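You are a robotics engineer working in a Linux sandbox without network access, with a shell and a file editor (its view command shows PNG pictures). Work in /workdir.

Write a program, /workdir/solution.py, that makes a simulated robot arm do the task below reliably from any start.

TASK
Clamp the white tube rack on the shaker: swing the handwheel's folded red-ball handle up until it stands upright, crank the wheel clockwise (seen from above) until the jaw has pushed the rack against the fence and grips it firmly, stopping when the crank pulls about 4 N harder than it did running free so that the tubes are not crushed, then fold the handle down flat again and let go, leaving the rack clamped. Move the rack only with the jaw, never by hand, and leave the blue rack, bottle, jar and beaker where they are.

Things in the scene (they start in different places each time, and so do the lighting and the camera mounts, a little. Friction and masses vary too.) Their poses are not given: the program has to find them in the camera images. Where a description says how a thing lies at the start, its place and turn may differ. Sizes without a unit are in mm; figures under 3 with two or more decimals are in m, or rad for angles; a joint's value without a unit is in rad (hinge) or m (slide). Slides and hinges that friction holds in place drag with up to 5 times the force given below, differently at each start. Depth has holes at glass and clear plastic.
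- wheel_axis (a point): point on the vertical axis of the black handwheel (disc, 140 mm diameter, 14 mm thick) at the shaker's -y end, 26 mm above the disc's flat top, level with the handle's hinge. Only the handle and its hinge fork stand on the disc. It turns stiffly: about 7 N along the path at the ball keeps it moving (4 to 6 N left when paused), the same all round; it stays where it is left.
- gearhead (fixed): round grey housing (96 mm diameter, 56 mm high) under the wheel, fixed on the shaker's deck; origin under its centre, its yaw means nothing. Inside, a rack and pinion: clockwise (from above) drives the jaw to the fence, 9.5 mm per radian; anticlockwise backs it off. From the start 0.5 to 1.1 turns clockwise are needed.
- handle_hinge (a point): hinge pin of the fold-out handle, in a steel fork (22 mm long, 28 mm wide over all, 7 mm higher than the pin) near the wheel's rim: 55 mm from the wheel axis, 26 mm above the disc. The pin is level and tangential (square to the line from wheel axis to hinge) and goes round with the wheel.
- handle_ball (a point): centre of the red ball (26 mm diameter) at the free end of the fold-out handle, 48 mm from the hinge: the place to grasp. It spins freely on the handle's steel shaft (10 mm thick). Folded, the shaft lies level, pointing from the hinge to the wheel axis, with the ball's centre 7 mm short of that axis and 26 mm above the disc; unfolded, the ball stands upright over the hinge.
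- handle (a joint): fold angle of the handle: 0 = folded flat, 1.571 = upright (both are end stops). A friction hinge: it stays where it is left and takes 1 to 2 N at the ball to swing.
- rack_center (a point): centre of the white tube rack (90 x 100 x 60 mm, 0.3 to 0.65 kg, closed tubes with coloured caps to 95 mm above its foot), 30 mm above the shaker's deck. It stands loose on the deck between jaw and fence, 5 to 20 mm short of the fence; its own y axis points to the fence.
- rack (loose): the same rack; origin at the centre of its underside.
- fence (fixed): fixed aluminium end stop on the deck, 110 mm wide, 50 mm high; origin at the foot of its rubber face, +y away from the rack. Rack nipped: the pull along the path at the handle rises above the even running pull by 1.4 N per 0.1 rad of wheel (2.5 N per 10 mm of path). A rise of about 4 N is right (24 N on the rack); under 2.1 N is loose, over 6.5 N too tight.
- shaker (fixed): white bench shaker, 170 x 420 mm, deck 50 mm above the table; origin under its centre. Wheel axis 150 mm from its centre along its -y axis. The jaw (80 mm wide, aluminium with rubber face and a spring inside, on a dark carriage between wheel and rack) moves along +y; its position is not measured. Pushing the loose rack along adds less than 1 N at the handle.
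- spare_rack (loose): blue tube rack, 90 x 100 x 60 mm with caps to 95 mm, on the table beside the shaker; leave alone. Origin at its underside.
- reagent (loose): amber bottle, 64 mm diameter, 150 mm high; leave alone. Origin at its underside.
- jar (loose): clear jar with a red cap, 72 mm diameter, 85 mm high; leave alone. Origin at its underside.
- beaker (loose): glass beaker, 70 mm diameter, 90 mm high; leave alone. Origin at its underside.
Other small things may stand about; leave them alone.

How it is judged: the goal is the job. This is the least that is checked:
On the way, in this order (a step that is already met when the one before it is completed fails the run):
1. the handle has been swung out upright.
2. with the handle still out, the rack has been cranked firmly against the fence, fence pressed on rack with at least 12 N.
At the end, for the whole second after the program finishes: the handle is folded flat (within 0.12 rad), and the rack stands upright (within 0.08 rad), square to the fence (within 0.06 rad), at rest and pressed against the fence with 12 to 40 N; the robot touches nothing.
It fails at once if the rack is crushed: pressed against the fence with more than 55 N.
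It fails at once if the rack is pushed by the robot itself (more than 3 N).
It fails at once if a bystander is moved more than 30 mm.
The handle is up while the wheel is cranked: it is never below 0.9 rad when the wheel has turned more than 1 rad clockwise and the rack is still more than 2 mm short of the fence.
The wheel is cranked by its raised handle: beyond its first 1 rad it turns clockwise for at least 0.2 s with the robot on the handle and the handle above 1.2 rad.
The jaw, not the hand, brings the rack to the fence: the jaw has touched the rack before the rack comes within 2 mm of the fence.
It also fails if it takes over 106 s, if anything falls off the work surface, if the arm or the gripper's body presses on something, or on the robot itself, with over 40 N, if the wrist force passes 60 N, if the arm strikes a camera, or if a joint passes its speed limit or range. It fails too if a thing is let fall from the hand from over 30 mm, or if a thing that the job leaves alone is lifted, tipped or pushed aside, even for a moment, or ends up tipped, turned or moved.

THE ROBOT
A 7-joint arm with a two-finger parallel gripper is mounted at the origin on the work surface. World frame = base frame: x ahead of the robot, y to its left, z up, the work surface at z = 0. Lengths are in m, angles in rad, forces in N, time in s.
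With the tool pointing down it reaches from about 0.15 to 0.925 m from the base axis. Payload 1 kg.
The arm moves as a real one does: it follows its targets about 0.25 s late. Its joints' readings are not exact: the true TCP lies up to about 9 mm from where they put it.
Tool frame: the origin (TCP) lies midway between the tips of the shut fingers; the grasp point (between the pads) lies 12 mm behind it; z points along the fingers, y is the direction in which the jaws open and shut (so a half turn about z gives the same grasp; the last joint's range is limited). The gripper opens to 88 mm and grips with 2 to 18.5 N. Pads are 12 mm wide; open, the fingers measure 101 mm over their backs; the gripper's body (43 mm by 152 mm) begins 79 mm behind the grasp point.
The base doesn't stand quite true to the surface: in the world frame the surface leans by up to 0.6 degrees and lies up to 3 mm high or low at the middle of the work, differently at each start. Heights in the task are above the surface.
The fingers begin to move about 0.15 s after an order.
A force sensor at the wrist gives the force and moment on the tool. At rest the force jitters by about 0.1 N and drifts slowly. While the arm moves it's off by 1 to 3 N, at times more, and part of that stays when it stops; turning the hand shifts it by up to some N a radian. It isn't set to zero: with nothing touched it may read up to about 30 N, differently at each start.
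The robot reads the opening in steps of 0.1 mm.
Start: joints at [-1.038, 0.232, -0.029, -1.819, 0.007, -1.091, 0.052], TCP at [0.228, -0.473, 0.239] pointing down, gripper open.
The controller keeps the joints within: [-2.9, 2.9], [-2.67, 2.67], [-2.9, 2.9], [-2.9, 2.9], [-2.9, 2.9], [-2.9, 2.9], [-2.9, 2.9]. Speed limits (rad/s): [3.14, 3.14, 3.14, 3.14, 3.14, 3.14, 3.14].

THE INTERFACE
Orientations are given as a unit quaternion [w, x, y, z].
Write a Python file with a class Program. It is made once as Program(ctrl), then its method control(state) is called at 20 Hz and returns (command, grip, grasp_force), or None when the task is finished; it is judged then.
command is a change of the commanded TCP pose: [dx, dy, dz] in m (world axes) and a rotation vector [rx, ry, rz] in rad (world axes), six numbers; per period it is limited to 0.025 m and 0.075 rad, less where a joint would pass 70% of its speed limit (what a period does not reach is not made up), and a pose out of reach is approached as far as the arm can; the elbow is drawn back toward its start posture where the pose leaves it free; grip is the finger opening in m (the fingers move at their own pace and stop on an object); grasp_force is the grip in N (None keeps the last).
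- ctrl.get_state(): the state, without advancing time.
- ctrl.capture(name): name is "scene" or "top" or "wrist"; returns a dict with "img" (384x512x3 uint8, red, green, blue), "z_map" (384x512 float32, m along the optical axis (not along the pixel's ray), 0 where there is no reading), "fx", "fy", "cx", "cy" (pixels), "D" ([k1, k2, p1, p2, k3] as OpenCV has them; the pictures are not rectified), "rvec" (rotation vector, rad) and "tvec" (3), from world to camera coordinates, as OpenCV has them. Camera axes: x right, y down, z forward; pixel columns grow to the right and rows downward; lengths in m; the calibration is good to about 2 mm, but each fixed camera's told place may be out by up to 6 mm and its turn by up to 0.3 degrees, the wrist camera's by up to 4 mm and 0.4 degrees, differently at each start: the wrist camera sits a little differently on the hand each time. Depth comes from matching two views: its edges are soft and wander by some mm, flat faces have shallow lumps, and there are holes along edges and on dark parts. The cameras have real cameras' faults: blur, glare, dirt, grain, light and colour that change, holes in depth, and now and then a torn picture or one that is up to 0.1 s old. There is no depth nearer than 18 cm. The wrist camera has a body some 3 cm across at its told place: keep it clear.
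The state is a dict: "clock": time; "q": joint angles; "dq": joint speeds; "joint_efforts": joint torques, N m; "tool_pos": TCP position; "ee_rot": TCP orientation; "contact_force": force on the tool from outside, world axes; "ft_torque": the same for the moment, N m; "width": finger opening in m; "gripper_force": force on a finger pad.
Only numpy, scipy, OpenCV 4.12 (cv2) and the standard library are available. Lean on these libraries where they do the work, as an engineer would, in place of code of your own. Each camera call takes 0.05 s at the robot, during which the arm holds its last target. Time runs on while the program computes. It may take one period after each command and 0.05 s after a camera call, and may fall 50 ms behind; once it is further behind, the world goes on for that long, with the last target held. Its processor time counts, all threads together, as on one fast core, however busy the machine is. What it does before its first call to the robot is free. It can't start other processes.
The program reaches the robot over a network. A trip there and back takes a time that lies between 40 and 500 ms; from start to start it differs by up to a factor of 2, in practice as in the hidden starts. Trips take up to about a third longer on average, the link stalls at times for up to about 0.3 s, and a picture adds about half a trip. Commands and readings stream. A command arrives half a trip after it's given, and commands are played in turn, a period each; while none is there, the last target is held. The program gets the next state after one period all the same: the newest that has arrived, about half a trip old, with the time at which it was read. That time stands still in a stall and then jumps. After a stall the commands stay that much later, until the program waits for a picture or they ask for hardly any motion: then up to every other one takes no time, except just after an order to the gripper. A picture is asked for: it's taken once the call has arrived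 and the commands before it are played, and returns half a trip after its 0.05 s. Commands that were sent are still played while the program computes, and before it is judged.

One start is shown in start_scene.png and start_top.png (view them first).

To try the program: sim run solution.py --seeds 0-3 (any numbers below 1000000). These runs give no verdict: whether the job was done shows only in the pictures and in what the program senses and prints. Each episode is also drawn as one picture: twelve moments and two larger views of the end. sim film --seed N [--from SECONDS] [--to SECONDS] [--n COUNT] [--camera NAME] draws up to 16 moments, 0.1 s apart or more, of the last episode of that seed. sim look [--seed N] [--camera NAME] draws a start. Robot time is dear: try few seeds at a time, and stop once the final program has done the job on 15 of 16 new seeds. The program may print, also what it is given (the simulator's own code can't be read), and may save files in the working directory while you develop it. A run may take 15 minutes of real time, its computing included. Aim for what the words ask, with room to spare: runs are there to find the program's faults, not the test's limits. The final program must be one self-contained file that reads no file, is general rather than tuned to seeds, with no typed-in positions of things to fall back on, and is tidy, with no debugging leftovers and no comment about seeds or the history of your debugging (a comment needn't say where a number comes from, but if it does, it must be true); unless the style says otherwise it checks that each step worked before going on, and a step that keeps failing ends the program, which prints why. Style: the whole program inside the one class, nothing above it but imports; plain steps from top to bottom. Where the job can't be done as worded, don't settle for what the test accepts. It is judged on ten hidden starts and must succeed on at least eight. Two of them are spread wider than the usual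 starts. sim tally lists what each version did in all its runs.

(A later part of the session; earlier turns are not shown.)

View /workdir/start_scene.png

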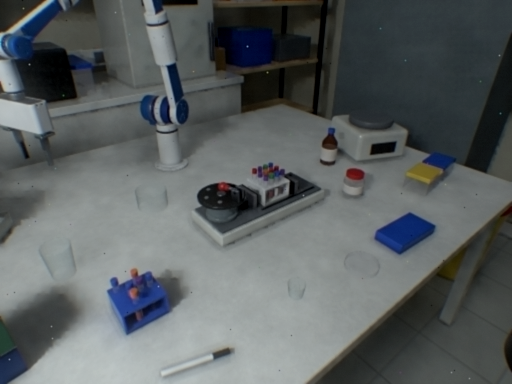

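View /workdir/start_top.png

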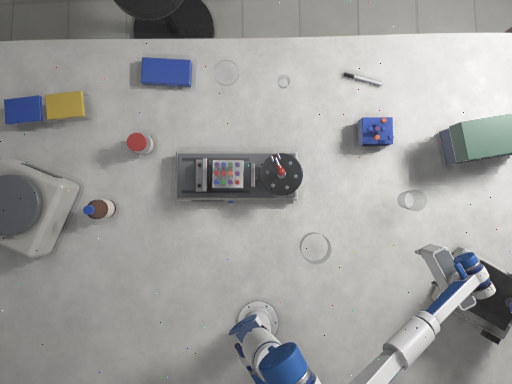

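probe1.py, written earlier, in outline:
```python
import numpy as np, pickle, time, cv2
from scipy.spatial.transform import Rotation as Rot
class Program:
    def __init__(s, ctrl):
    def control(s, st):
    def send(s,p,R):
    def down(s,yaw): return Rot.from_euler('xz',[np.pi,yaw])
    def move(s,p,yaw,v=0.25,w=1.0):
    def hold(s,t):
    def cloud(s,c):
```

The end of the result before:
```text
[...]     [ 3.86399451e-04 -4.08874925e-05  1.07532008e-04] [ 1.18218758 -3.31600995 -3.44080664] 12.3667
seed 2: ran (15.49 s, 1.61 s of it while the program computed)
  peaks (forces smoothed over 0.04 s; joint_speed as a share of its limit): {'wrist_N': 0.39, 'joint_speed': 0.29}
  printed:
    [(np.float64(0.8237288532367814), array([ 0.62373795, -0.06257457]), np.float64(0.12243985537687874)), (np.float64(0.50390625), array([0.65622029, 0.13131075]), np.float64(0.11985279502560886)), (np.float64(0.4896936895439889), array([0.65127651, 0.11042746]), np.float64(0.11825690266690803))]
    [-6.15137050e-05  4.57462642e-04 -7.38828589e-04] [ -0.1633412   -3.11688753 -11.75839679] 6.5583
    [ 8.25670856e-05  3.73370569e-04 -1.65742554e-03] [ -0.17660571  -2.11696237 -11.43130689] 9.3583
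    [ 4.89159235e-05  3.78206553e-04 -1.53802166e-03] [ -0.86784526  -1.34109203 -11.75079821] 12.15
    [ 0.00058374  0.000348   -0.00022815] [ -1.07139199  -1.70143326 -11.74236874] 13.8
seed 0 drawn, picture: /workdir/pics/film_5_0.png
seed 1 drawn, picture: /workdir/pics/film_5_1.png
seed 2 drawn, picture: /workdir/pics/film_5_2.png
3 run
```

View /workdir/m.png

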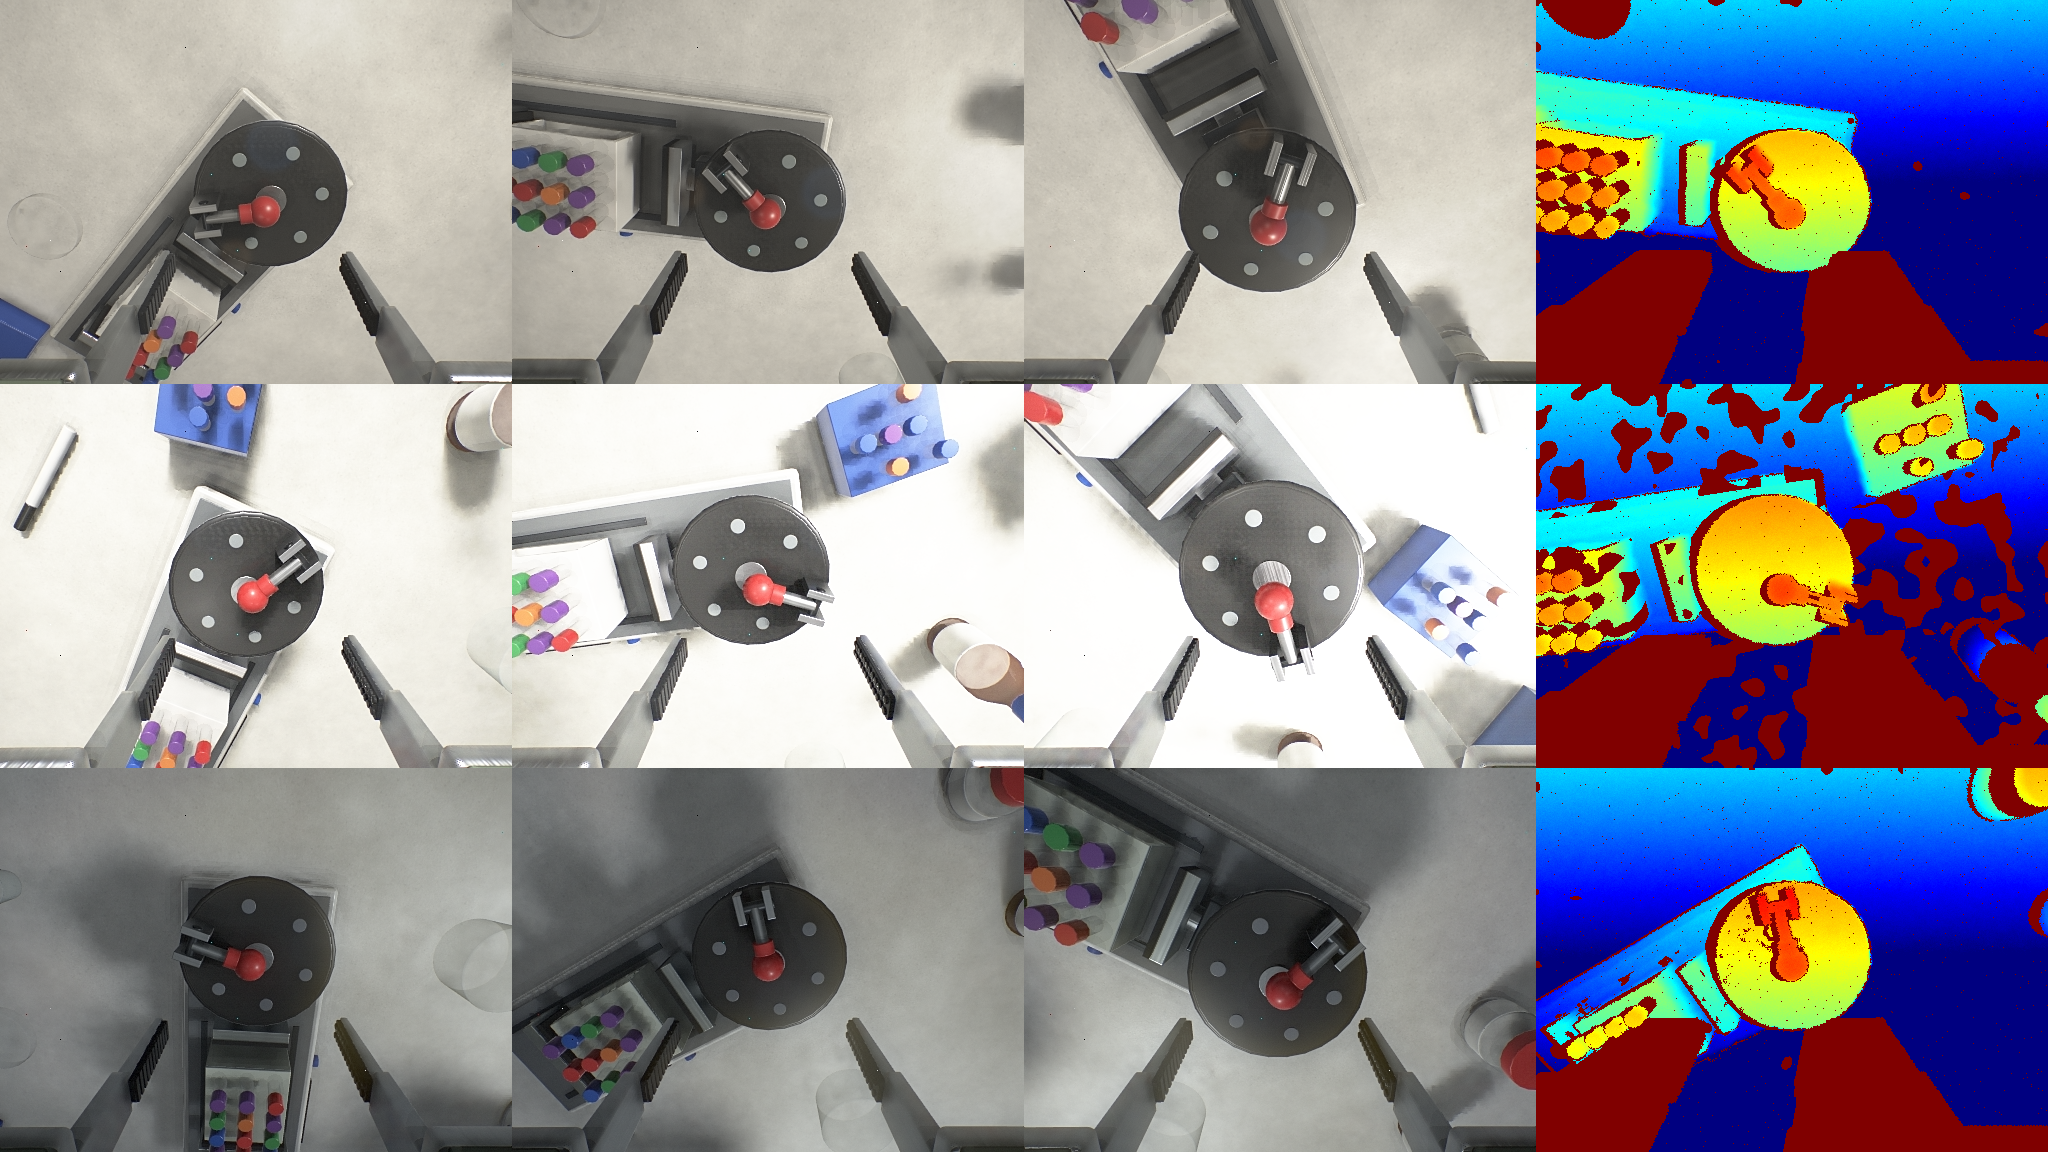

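```bash
cd /workdir; cat > v1.py <<'E'
import cv2,numpy as np,pickle,glob,time
from scipy.optimize import least_squares
from scipy.spatial.transform import Rotation as Rot
np.set_printoptions(precision=2,suppress=True,linewidth=160)
from probe1 import Program
def ortho(c,cen,z,half=.09,res=.001):
    K=np.array([[c['fx'],0,c['cx']],[0,c['fy'],c['cy']],[0,0,1]])
    g=np.arange(-half,half+res/2,res); X,Y=np.meshgrid(g+cen[0],g+cen[1])
    uv=cv2.projectPoints(np.dstack([X,Y,X*0+z]).reshape(-1,3),c['rvec'],c['tvec'],K,c['D'])[0].reshape(*X.shape,2).astype('f4')
    return cv2.remap(c['img'],uv,None,cv2.INTER_LINEAR),np.dstack([X,Y]),uv
rows=[]
for f in sorted(glob.glob('d1_*')):
    log,p=pickle.load(open(f,'rb')); row=[];row2=[]
    for c,st in p[1:]:
        eye,rays=Program.cloud(None,c); P=eye+rays*c['z_map'][...,None]; ok=c['z_map']>0
        g=st['tool_pos'][:2]; r=np.linalg.norm(P[...,:2]-g,axis=2)
        z=np.median(P[ok&(r<.05)][:,2])
        m=ok&(r<.05)&(abs(P[...,2]-z)<.004)
        pl=np.linalg.lstsq(np.c_[P[m][:,:2]-g,np.ones(m.sum())],P[m][:,2],rcond=None)[0]
        im,XY,uv=ortho(c,g,z)
        gr=im.min(2); th=cv2.morphologyEx(cv2.GaussianBlur(gr,(0,0),1),cv2.MORPH_TOPHAT,cv2.getStructuringElement(cv2.MORPH_ELLIPSE,(19,19)))
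        t=np.zeros((21,21),'f4'); yy,xx=np.indices(t.shape)-10; t[np.hypot(xx,yy)<5.5]=1
        s=cv2.matchTemplate(gr.astype('f4'),cv2.GaussianBlur(t,(0,0),.7),cv2.TM_CCOEFF_NORMED)
        pk=(s>.8)&(s==cv2.dilate(s,np.ones((9,9))))
        d=XY[10:-10,10:-10][pk]
        fit=least_squares(lambda x:np.linalg.norm(d-x[:2],axis=1)-x[2],[*g,.045],loss='cauchy',f_scale=.001).x
        a=np.arctan2(*(d-fit[:2]).T[::-1]); ph=np.angle(np.exp(6j*a).sum())/6
        r=np.linalg.norm(P[...,:2]-fit[:2],axis=2)
        h=P[ok&(r>.02)&(r<.07)&(abs(P[...,2]-z-.03)<.012)][:,:2]-fit[:2]
        an=np.arctan2(*h.mean(0)[::-1])
        print('z',round(z*1e3,1),'tilt',np.degrees(pl[:2]),len(d),s[pk],'c',fit*1e3,'ph',np.degrees([ph,an,(an-ph)%(np.pi/3)]))
        row.append(im[...,::-1]); row2.append(cv2.applyColorMap(np.clip(cv2.remap(np.where(ok,P[...,2]-z,-1).astype('f4'),uv,None,cv2.INTER_NEAREST)*4000+60,0,255).astype('u1'),cv2.COLORMAP_JET))
    rows.append(np.hstack(row+row2)); print()
cv2.imwrite('m.png',cv2.resize(np.vstack(rows),None,fx=1.4,fy=1.4))
E
python3 v1.py
```

View /workdir/m.png

```text
z 126.6 tilt [0.36 0.6 ] 5 [0.96 0.97 0.94 0.93 0.94] c [607.83 -61.06  45.84] ph [-25.58  32.12  57.69]
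z 126.8 tilt [0.65 0.56] 5 [0.97 0.94 0.94 0.96 0.95] c [606.93 -63.51  45.67] ph [-25.9   33.08  58.98]
z 126.8 tilt [0.83 0.6 ] 5 [0.95 0.96 0.94 0.95 0.92] c [608.45 -65.49  45.42] ph [-25.94  34.55   0.49]
z 126.4 tilt [0.83 0.59] 5 [0.96 0.95 0.93 0.95 0.93] c [608.62 -65.49  45.67] ph [-25.9   35.     0.89]

z 129.1 tilt [0.77 0.51] 5 [0.93 0.95 0.92 0.96 0.95] c [ 621.91 -250.41   46.15] ph [ -10.88 -128.78    2.1 ]
z 129.2 tilt [0.54 0.71] 5 [0.94 0.94 0.94 0.96 0.94] c [ 619.83 -252.05   45.98] ph [ -10.61 -127.84    2.77]
z 129.2 tilt [0.25 0.67] 5 [0.95 0.95 0.91 0.93 0.94] c [ 620.18 -254.91   46.27] ph [ -10.94 -130.05    0.89]
z 129.1 tilt [0.32 0.64] 5 [0.94 0.95 0.93 0.95 0.94] c [ 620.65 -254.74   45.94] ph [ -10.66 -129.66    1.  ]

z 126.2 tilt [0.16 0.25] 5 [0.93 0.94 0.93 0.93 0.92] c [ 530.27 -135.57   46.53] ph [-1.84 -4.03 57.8 ]
z 126.2 tilt [0.02 0.16] 5 [0.94 0.93 0.89 0.95 0.93] c [ 526.49 -135.19   45.96] ph [-1.99 -2.06 59.93]
z 126.3 tilt [-0.04  0.03] 5 [0.94 0.95 0.87 0.95 0.92] c [ 524.02 -138.01   46.15] ph [-1.73 -0.31  1.41]
z 126.1 tilt [-0.    0.07] 4 [0.94 0.95 0.96 0.91] c [ 524.07 -138.11   45.96] ph [-2.09  0.25  2.34]
```

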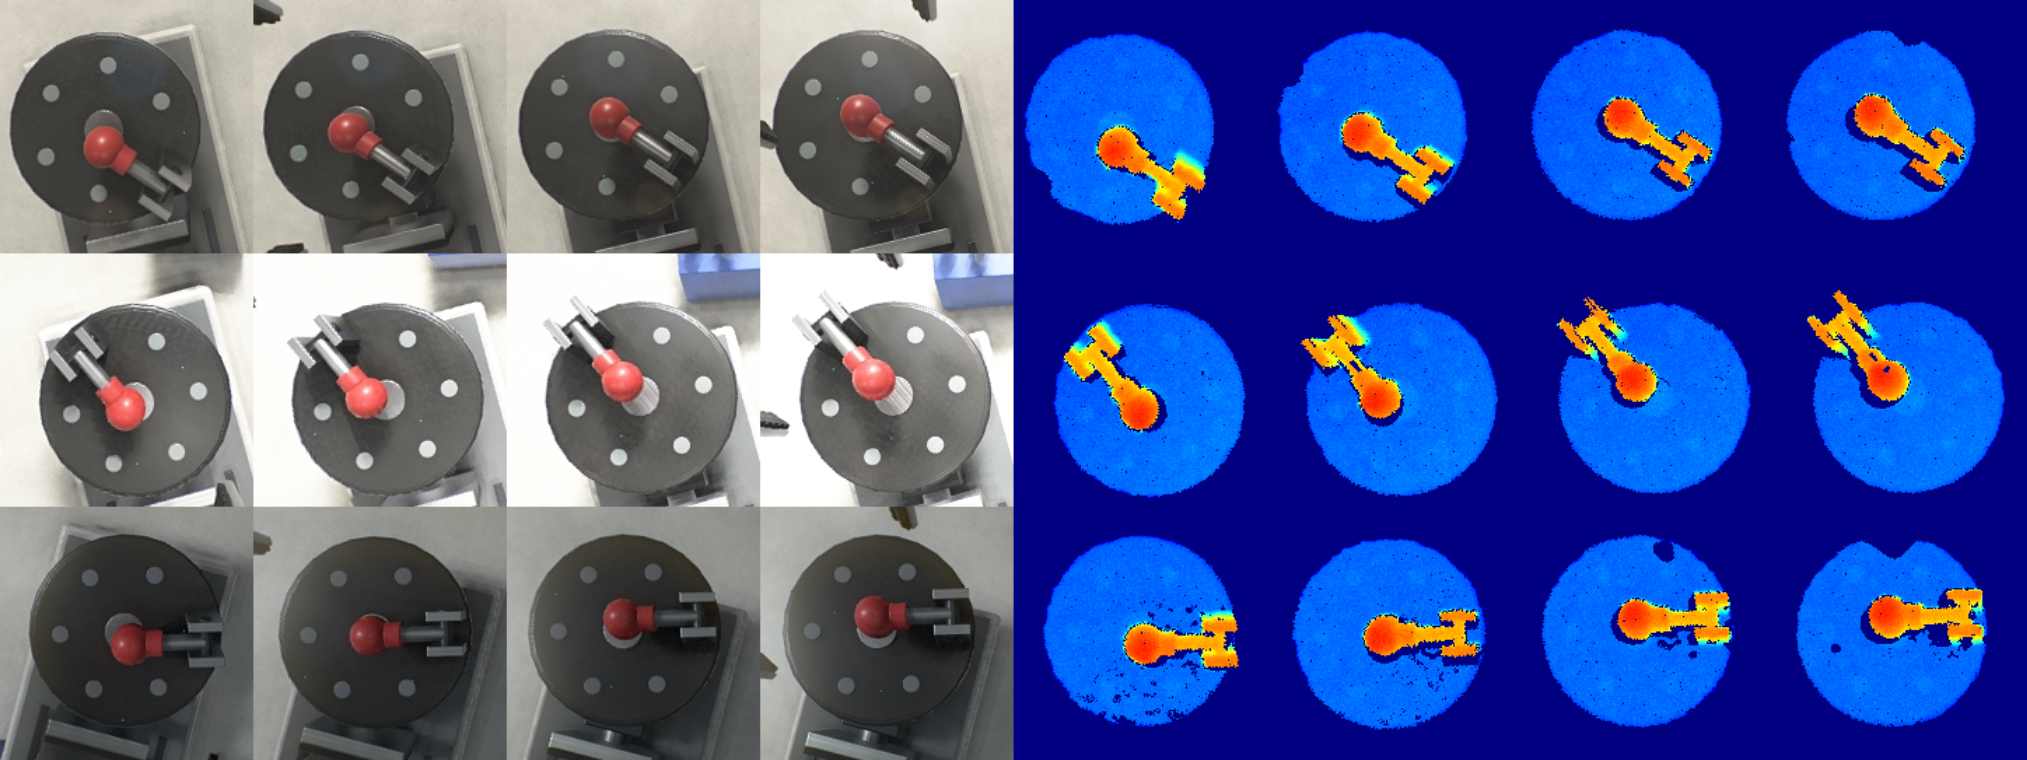

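```bash
cd /workdir; cat > probe2.py <<'E'
import numpy as np, pickle, time, cv2
from scipy.spatial.transform import Rotation as Rot
from scipy.optimize import least_squares
class Program:
    def __init__(s, ctrl):
        s.ctrl=ctrl; s.gen=s.run(); s.grip=0.088; s.log=[]; s.pics=[]; s.tag='';s.info={}
    def control(s, st):
        s.st=st
        r=next(s.gen,None)
        s.log.append(dict(st,tag=s.tag,cmd=s.p.copy(),yaw=s.yaw))
        if r is None or (s.tag=='crank' and len(s.log)%1000==0): pickle.dump((s.log,s.pics,s.info),open('d2_%d.pkl'%(s.info['c'][0]*1e4),'wb'))
        return r
    def send(s,p,R):
        d=np.r_[p-s.p,(R*s.R.inv()).as_rotvec()]; s.p,s.R=p.copy(),R
        return d,s.grip,18.5
    def down(s,yaw): return Rot.from_euler('xz',[np.pi,yaw])
    def move(s,p,yaw,v=0.3,w=0.95):
        p0,y0=s.p.copy(),s.yaw
        n=int(max(np.linalg.norm(p-p0)/v,abs(yaw-y0)/w,0.2)*1.5*20)+1
        for i in range(1,n+1):
            u=i/n; u=u*u*(3-2*u); s.yaw=y0+u*(yaw-y0)
            yield s.send(p0+u*(p-p0),s.down(s.yaw))
    def hold(s,t):
        for i in range(int(t*20)): yield s.send(s.p,s.R)
    def cloud(s,c):
        K=np.array([[c['fx'],0,c['cx']],[0,c['fy'],c['cy']],[0,0,1]])
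        v,u=np.indices(c['z_map'].shape,dtype='f4')
        n=cv2.undistortPoints(np.dstack([u,v]).reshape(-1,1,2),K,c['D']).reshape(*u.shape,2)
        R=cv2.Rodrigues(c['rvec'])[0]
        rays=np.dstack([n,np.ones(u.shape)])@R; eye=-R.T@c['tvec']
        return eye,rays
    def ortho(s,c,cen,z,half=.09,res=.001):
        K=np.array([[c['fx'],0,c['cx']],[0,c['fy'],c['cy']],[0,0,1]])
        g=np.arange(-half,half+res/2,res); X,Y=np.meshgrid(g+cen[0],g+cen[1])
        uv=cv2.projectPoints(np.dstack([X,Y,X*0+z]).reshape(-1,3),c['rvec'],c['tvec'],K,c['D'])[0].reshape(*X.shape,2).astype('f4')
        return cv2.remap(c['img'],uv,None,cv2.INTER_LINEAR),np.dstack([X,Y])
    def look(s,g):
        c=s.ctrl.capture('wrist'); s.pics.append((c,s.st,s.tag))
        eye,rays=s.cloud(c); P=eye+rays*c['z_map'][...,None]; ok=c['z_map']>0
        r=np.linalg.norm(P[...,:2]-g,axis=2)
        z=np.median(P[ok&(r<.05)][:,2])
        im,XY=s.ortho(c,g,z); gr=im.min(2)
        t=np.zeros((21,21),'f4'); yy,xx=np.indices(t.shape)-10; t[np.hypot(xx,yy)<5.5]=1
        m=cv2.matchTemplate(gr.astype('f4'),cv2.GaussianBlur(t,(0,0),.7),cv2.TM_CCOEFF_NORMED)
        d=XY[10:-10,10:-10][(m>.8)&(m==cv2.dilate(m,np.ones((9,9))))]
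        fit=least_squares(lambda x:np.linalg.norm(d-x[:2],axis=1)-x[2],[*g,.045],loss='cauchy',f_scale=.001).x
        a=np.arctan2(*(d-fit[:2]).T[::-1]); ph=np.angle(np.exp(6j*a).sum())/6
        r=np.linalg.norm(P[...,:2]-fit[:2],axis=2)
        h=P[ok&(r>.02)&(r<.07)&(abs(P[...,2]-z-.03)<.012)][:,:2]-fit[:2]
        an=np.arctan2(*h.mean(0)[::-1]); an=ph+np.round((an-ph)/(np.pi/3))*np.pi/3
        return complex(*fit[:2]),z,an
    def F(s,n=8): return np.mean([l['contact_force'] for l in s.log[-n:]],0)
    def run(s):
        s.p=s.st['tool_pos'].copy(); s.R=Rot.from_quat(s.st['ee_rot'],scalar_first=True)
        x=s.R.apply([1,0,0]); s.yaw=np.arctan2(x[1],x[0])
        c=s.ctrl.capture('top'); s.pics.append((c,s.st,'top'))
        eye,rays=s.cloud(c); z=np.where(c['z_map']>0,eye[2]+rays[...,2]*c['z_map'],np.nan)
        im=c['img'].astype(float); red=(im[...,0]>1.5*im[...,1:].max(2))&(im[...,0]>50)
        on=lambda h:eye[:2]+rays[...,:2]*((h-eye[2])/rays[...,2:])
        xy=on(0.12); xb=on(0.146)
        n,lab,stats,cen=cv2.connectedComponentsWithStats(red.astype('u1'))
        best=[]
        for i in range(1,n):
            if stats[i,4]<8: continue
            b=xb[lab==i].mean(0); r=np.linalg.norm(xy-b,axis=2)
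            inn=(r>.025)&(r<.055); out=(r>.085)&(r<.1)
            if not inn.any(): continue
            best.append((np.mean(abs(z[inn]-.12)<.015)*np.mean(z[out]<.1),b,np.nanmedian(z[inn])))
        best.sort(key=lambda a:-a[0])
        b=best[0][1]; a=np.arctan2(b[1],b[0])
        yield from s.move(np.r_[b,.25],a+1.57); yield from s.hold(.6)
        c1,z1,an=s.look(b); y1=s.yaw
        yg=a+(an-a+np.pi/2)%np.pi-np.pi/2
        yield from s.move(np.r_[b,.25],a-1.57 if yg<a else a-.3); yield from s.hold(.6)
        c2,z2,an2=s.look(b); y2=s.yaw
        e=(c1-c2)/(np.exp(1j*y1)-np.exp(1j*y2)); c=c1-e*np.exp(1j*y1); z=(z1+z2)/2+.026
        print(c,e,z,an,an2)
        s.info.update(c=np.array([c.real,c.imag,z]),an=an)
        def pos(th,f):
            r=.055-.048*np.cos(f)
            return np.array([c.real+r*np.cos(th),c.imag+r*np.sin(th),z+.048*np.sin(f)-.012])
        s.grip=.05
        yield from s.move(pos(an,0)+[0,0,.05],yg)
        yield from s.move(pos(an,0),yg,v=.08); s.tag='pre'; yield from s.hold(1)
        s.look(b)
        s.grip=0; s.tag='close'; yield from s.hold(1.5)
        s.pics.append((s.ctrl.capture('wrist'),s.st,s.tag))
        s.tag='unfold'
        for f in np.linspace(0,1.55,80): yield s.send(pos(an,f),s.R)
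        s.tag='up'; yield from s.hold(1.5)
        s.pics.append((s.ctrl.capture('wrist'),s.st,s.tag))
        s.tag='crank'; th=an; hist=[]; F0=np.mean([l['contact_force'] for l in s.log if l['tag']=='pre'][-5:],0)
        while an-th<8:
            th-=.3/20; yield s.send(pos(th,1.55),s.R)
            p=s.st['tool_pos']; t=np.arctan2(p[1]-c.imag,p[0]-c.real)
            hist.append((s.F(3)-F0)@[-np.sin(t),np.cos(t),0])
            if np.linalg.norm(s.F(3)-F0)>30: print('big'); break
            if len(hist)>100 and hist[-1]-np.median(hist[-70:-30])>4.5: break
        print(an-th)
        s.tag='stop'; yield from s.hold(2)
        s.pics.append((s.ctrl.capture('wrist'),s.st,s.tag))
        s.grip=.05; s.tag='open'; yield from s.hold(2)
        s.pics.append((s.ctrl.capture('wrist'),s.st,s.tag))
E
cat > plot.py <<'E'
import cv2,numpy as np
COL=[(0,0,220),(0,150,0),(220,0,0),(0,0,0),(200,0,200),(0,160,220)]
def panel(x,ys,title='',w=950,h=260,marks=()):
    im=np.full((h,w,3),255,'u1'); x=np.asarray(x,float); ys=[np.asarray(y,float) for y in ys]
    lo=min(np.nanmin(y) for y in ys); hi=max(np.nanmax(y) for y in ys)+1e-9
    X=lambda v:(45+(v-x.min())/(np.ptp(x)+1e-9)*(w-50)); Y=lambda v:(h-18-(v-lo)/(hi-lo)*(h-35))
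    def ticks(a,b,n):
        s=(b-a)/n; m=10**np.floor(np.log10(s)); s=min(k*m for k in(1,2,5,10) if k*m>=s); return np.arange(np.ceil(a/s)*s,b,s)
    for t in ticks(lo,hi,9): cv2.line(im,(45,int(Y(t))),(w,int(Y(t))),(220,)*3); cv2.putText(im,'%.3g'%round(t,6),(0,int(Y(t))+4),0,.4,(0,0,0))
    for t in ticks(x.min(),x.max(),18): cv2.line(im,(int(X(t)),0),(int(X(t)),h-18),(220,)*3); cv2.putText(im,'%.3g'%t,(int(X(t))-8,h-4),0,.4,(0,0,0))
    for m,n in marks: cv2.line(im,(int(X(m)),15),(int(X(m)),h-18),(120,120,120)); cv2.putText(im,n,(int(X(m)),28),0,.35,(0,0,0))
    for y,c in zip(ys,COL):
        k=np.isfinite(y); cv2.polylines(im,[np.c_[X(x[k]),Y(y[k])].astype('i4')],False,c,1,cv2.LINE_AA)
    cv2.putText(im,title,(50,12),0,.45,(0,0,0)); return im
E
cat > a2.py <<'E'
import pickle,glob,sys
from plot import *
cols=[]
for f in sys.argv[1:]:
    log,pics,info=pickle.load(open(f,'rb'))
    i0=[l['tag'] for l in log].index('pre'); L=log[i0:]
    g=lambda k:np.array([l[k] for l in L]); t=g('clock'); tag=g('tag')
    F=g('contact_force'); F-=F[tag=='pre'][-5:].mean(0); M=g('ft_torque'); M-=M[tag=='pre'][-5:].mean(0)
    p=g('tool_pos')-info['c']; th=np.arctan2(p[:,1],p[:,0]); T=np.c_[-np.sin(th),np.cos(th),0*th]; Rr=np.c_[np.cos(th),np.sin(th),0*th]
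    mk=[(t[i],tag[i]) for i in range(1,len(t)) if tag[i]!=tag[i-1]]
    Fm=np.c_[M[:,1],-M[:,0],0*th]*-1; e=(g('cmd')-g('tool_pos'))*1e3
    cols.append(np.vstack([panel(t,[(F*T).sum(1),(F*Rr).sum(1),F[:,2]],f+' F tan rad z',marks=mk),panel(t,[(Fm*T).sum(1),(Fm*Rr).sum(1),M[:,2]],'M tan rad z',marks=mk),
      panel(t,[(e*T).sum(1),(e*Rr).sum(1),e[:,2]],'cmd-pos',marks=mk),panel(t,[g('gripper_force'),np.minimum(g('width')*1e3,30)],'grip',marks=mk),panel(t,F.T,'Fxyz',marks=mk)]))
cv2.imwrite('m.png',np.hstack(cols))
E
sim run probe2.py --seeds 0-1; python3 a2.py d2_*
```

View /workdir/m.png

```text
seed 0: ran (48.28 s, 0.15 s of it while the program computed)
  peaks (forces smoothed over 0.04 s; joint_speed as a share of its limit): {'wrist_N': 19.64, 'joint_speed': 0.28}
  printed:
    /workdir/probe2.py:50: RuntimeWarning: Mean of empty slice.
      an=np.arctan2(*h.mean(0)[::-1]); an=ph+np.round((an-ph)/(np.pi/3))*np.pi/3
    numpy/_core/_methods.py:136: RuntimeWarning: invalid value encountered in divide
      ret = um.true_divide(
    (0.6228232162469611-0.2529324458497064j) (-0.0027720686330050905-0.00010877083742043848j) 0.1550315689869478 -2.2841114427518505 -2.2810567288039727
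    6.3149999999999515
seed 1: ran (42.82 s, 0.35 s of it while the program computed)
  peaks (forces smoothed over 0.04 s; joint_speed as a share of its limit): {'wrist_N': 17.6, 'joint_speed': 0.28}
  printed:
    /workdir/probe2.py:50: RuntimeWarning: Mean of empty slice.
      an=np.arctan2(*h.mean(0)[::-1]); an=ph+np.round((an-ph)/(np.pi/3))*np.pi/3
    numpy/_core/_methods.py:136: RuntimeWarning: invalid value encountered in divide
      ret = um.true_divide(
    (0.5277326764321437-0.13871050946662297j) (-0.0021466640154604584+0.003125410389871756j) 0.1521552675514521 -0.03010919502601331 -0.03999290033289392
    4.9499999999999895
seed 0 drawn, picture: /workdir/pics/film_7_0.png
seed 1 drawn, picture: /workdir/pics/film_7_1.png
2 run
```

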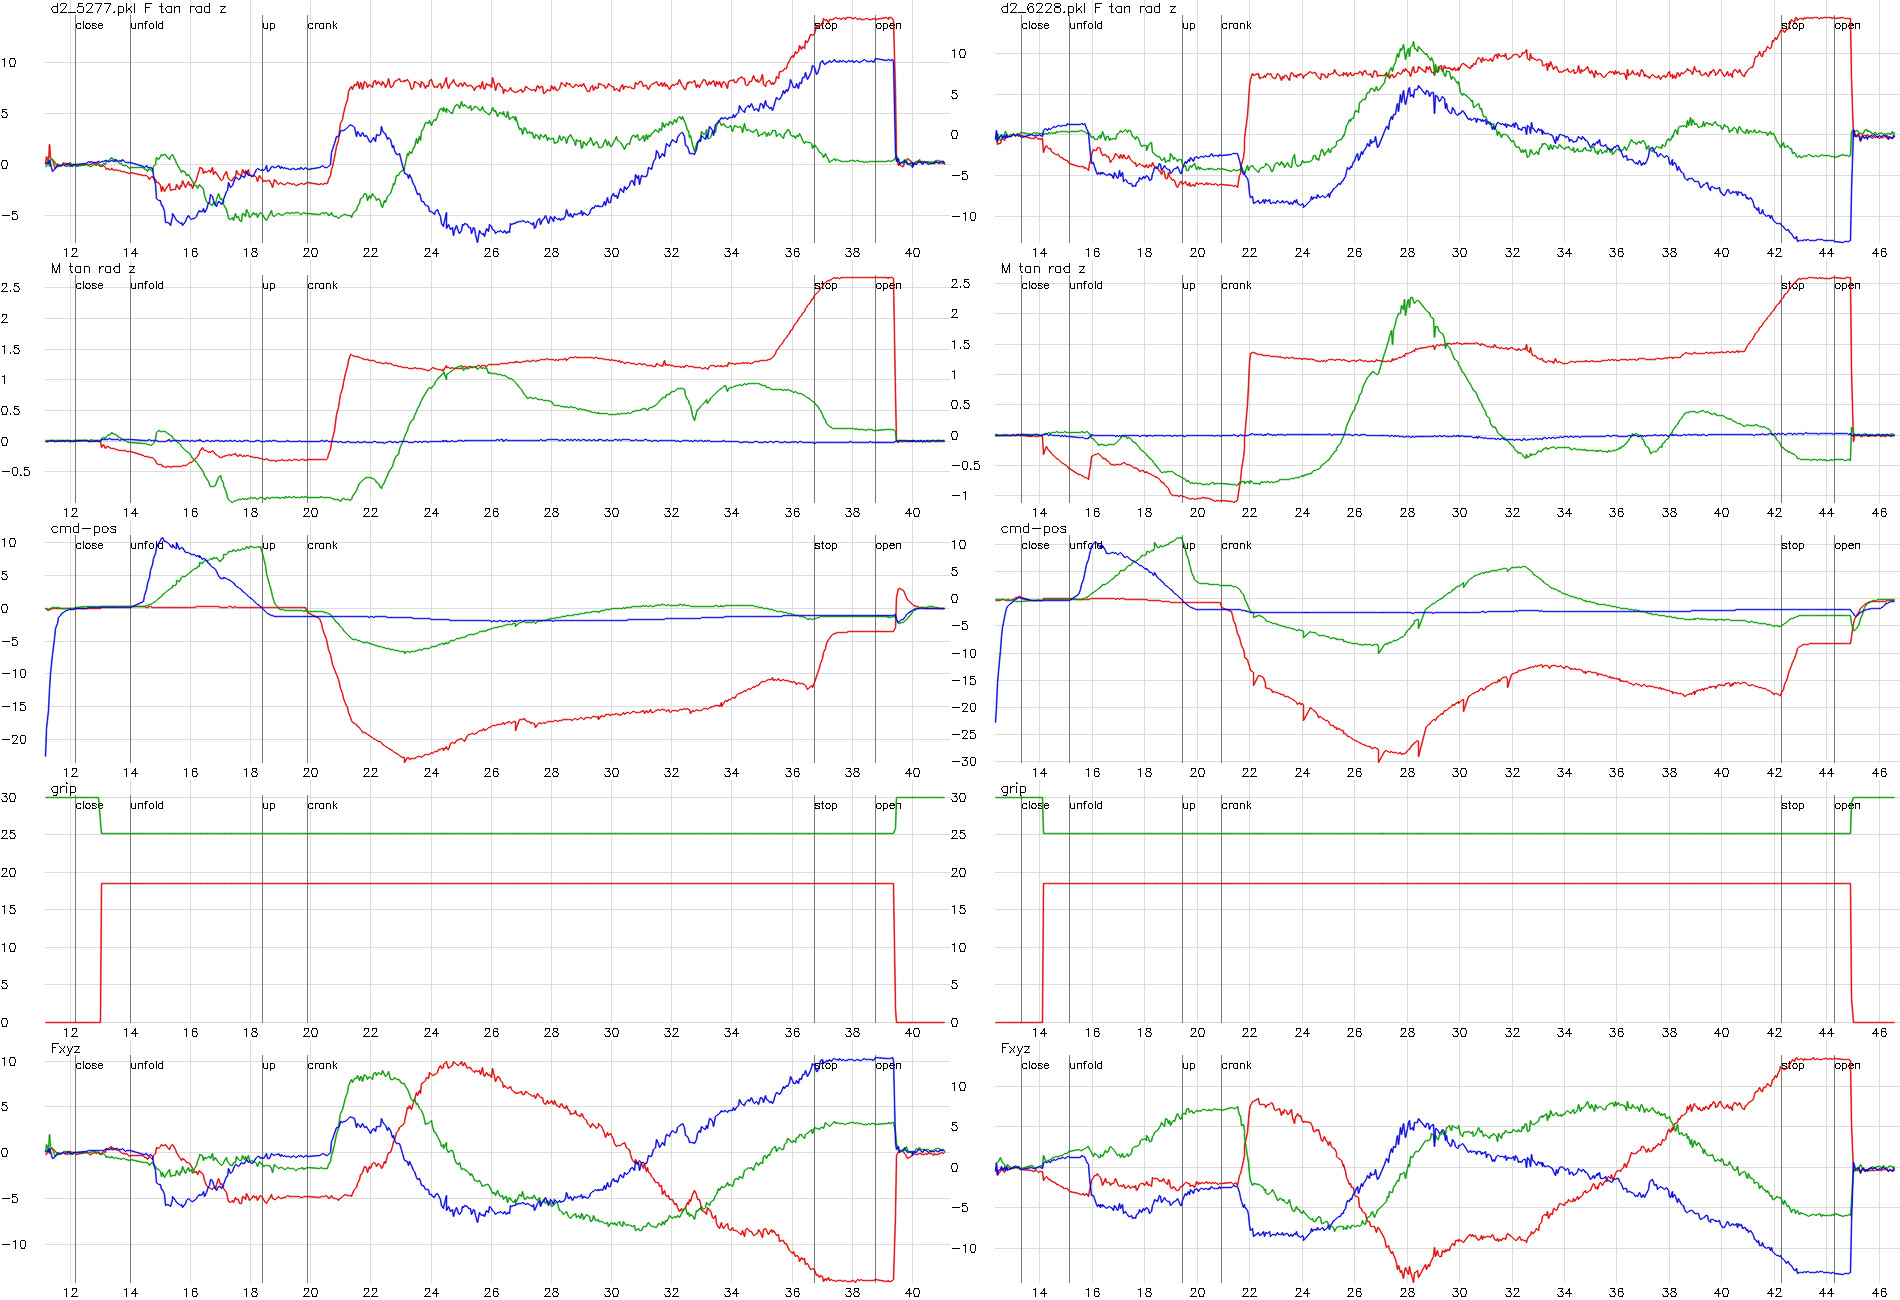

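```bash
cd /workdir; cat > a3.py <<'E'
import pickle,glob,sys
from plot import *
cols=[];rows=[]
for f in sys.argv[1:]:
    log,pics,info=pickle.load(open(f,'rb'))
    rows.append(np.hstack([p[0]['img'][60:,60:450,::-1] for p in pics[3:]]))
    i0=[l['tag'] for l in log].index('pre'); L=log[i0:]
    g=lambda k:np.array([l[k] for l in L]); t=g('clock'); tag=g('tag')
    p=g('tool_pos')-info['c']; mk=[(t[i],tag[i]) for i in range(1,len(t)) if tag[i]!=tag[i-1]]
    from scipy.spatial.transform import Rotation as R
    rot=R.from_quat(g('ee_rot'),scalar_first=True); zt=rot.apply([0,0,1]); b=p-.012*zt
    F=g('contact_force'); F-=F[tag=='pre'][-5:].mean(0); M=g('ft_torque'); M-=M[tag=='pre'][-5:].mean(0)
    k=tag=='crank'; print(np.linalg.lstsq(np.c_[F[k],np.ones(k.sum())],M[k],rcond=None)[0].round(3)); print(g('q')[k][::60].round(2))
    cols.append(np.vstack([panel(t[k],[np.hypot(b[k,0],b[k,1])*1e3,b[k,2]*1e3],'r z'),panel(t,np.degrees(zt[:,:2].T),'tilt',marks=mk)]))
a=np.vstack(rows); b=np.hstack(cols)
cv2.imwrite('m.png',np.vstack([a[:,:1900],b]))
E
python3 a3.py d2_*
```

View /workdir/m.png

View /workdir/pics/film_7_0.png

```text
[[-0.008 -0.172 -0.   ]
 [ 0.159 -0.    -0.002]
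 [ 0.034  0.004 -0.002]
 [-0.011  0.058 -0.005]]
[[-0.19  0.4   0.   -1.71 -0.   -1.04 -0.15]
 [-0.24  0.39  0.01 -1.71  0.01 -1.02 -0.22]
 [-0.28  0.34 -0.01 -1.8   0.   -0.99 -0.27]
 [-0.26  0.26 -0.03 -1.9   0.   -0.96 -0.25]
 [-0.17  0.23 -0.03 -1.95  0.   -0.96 -0.16]
 [-0.1   0.27 -0.02 -1.9   0.01 -0.98 -0.09]]
[[ 0.024 -0.136  0.006]
 [ 0.146 -0.026 -0.003]
 [ 0.063  0.086  0.007]
 [ 0.217  0.261  0.018]]
[[-0.44  0.49  0.04 -1.55 -0.02 -1.1  -1.26]
 [-0.41  0.44  0.02 -1.63 -0.02 -1.06 -1.23]
 [-0.34  0.43  0.01 -1.65 -0.02 -1.07 -1.15]
 [-0.29  0.48  0.03 -1.56 -0.02 -1.1  -1.1 ]
 [-0.31  0.57  0.05 -1.43 -0.03 -1.15 -1.11]
 [-0.37  0.61  0.06 -1.36 -0.04 -1.18 -1.17]
 [-0.43  0.58  0.06 -1.4  -0.03 -1.15 -1.23]
 [-0.45  0.51  0.04 -1.52 -0.02 -1.1  -1.26]]
```

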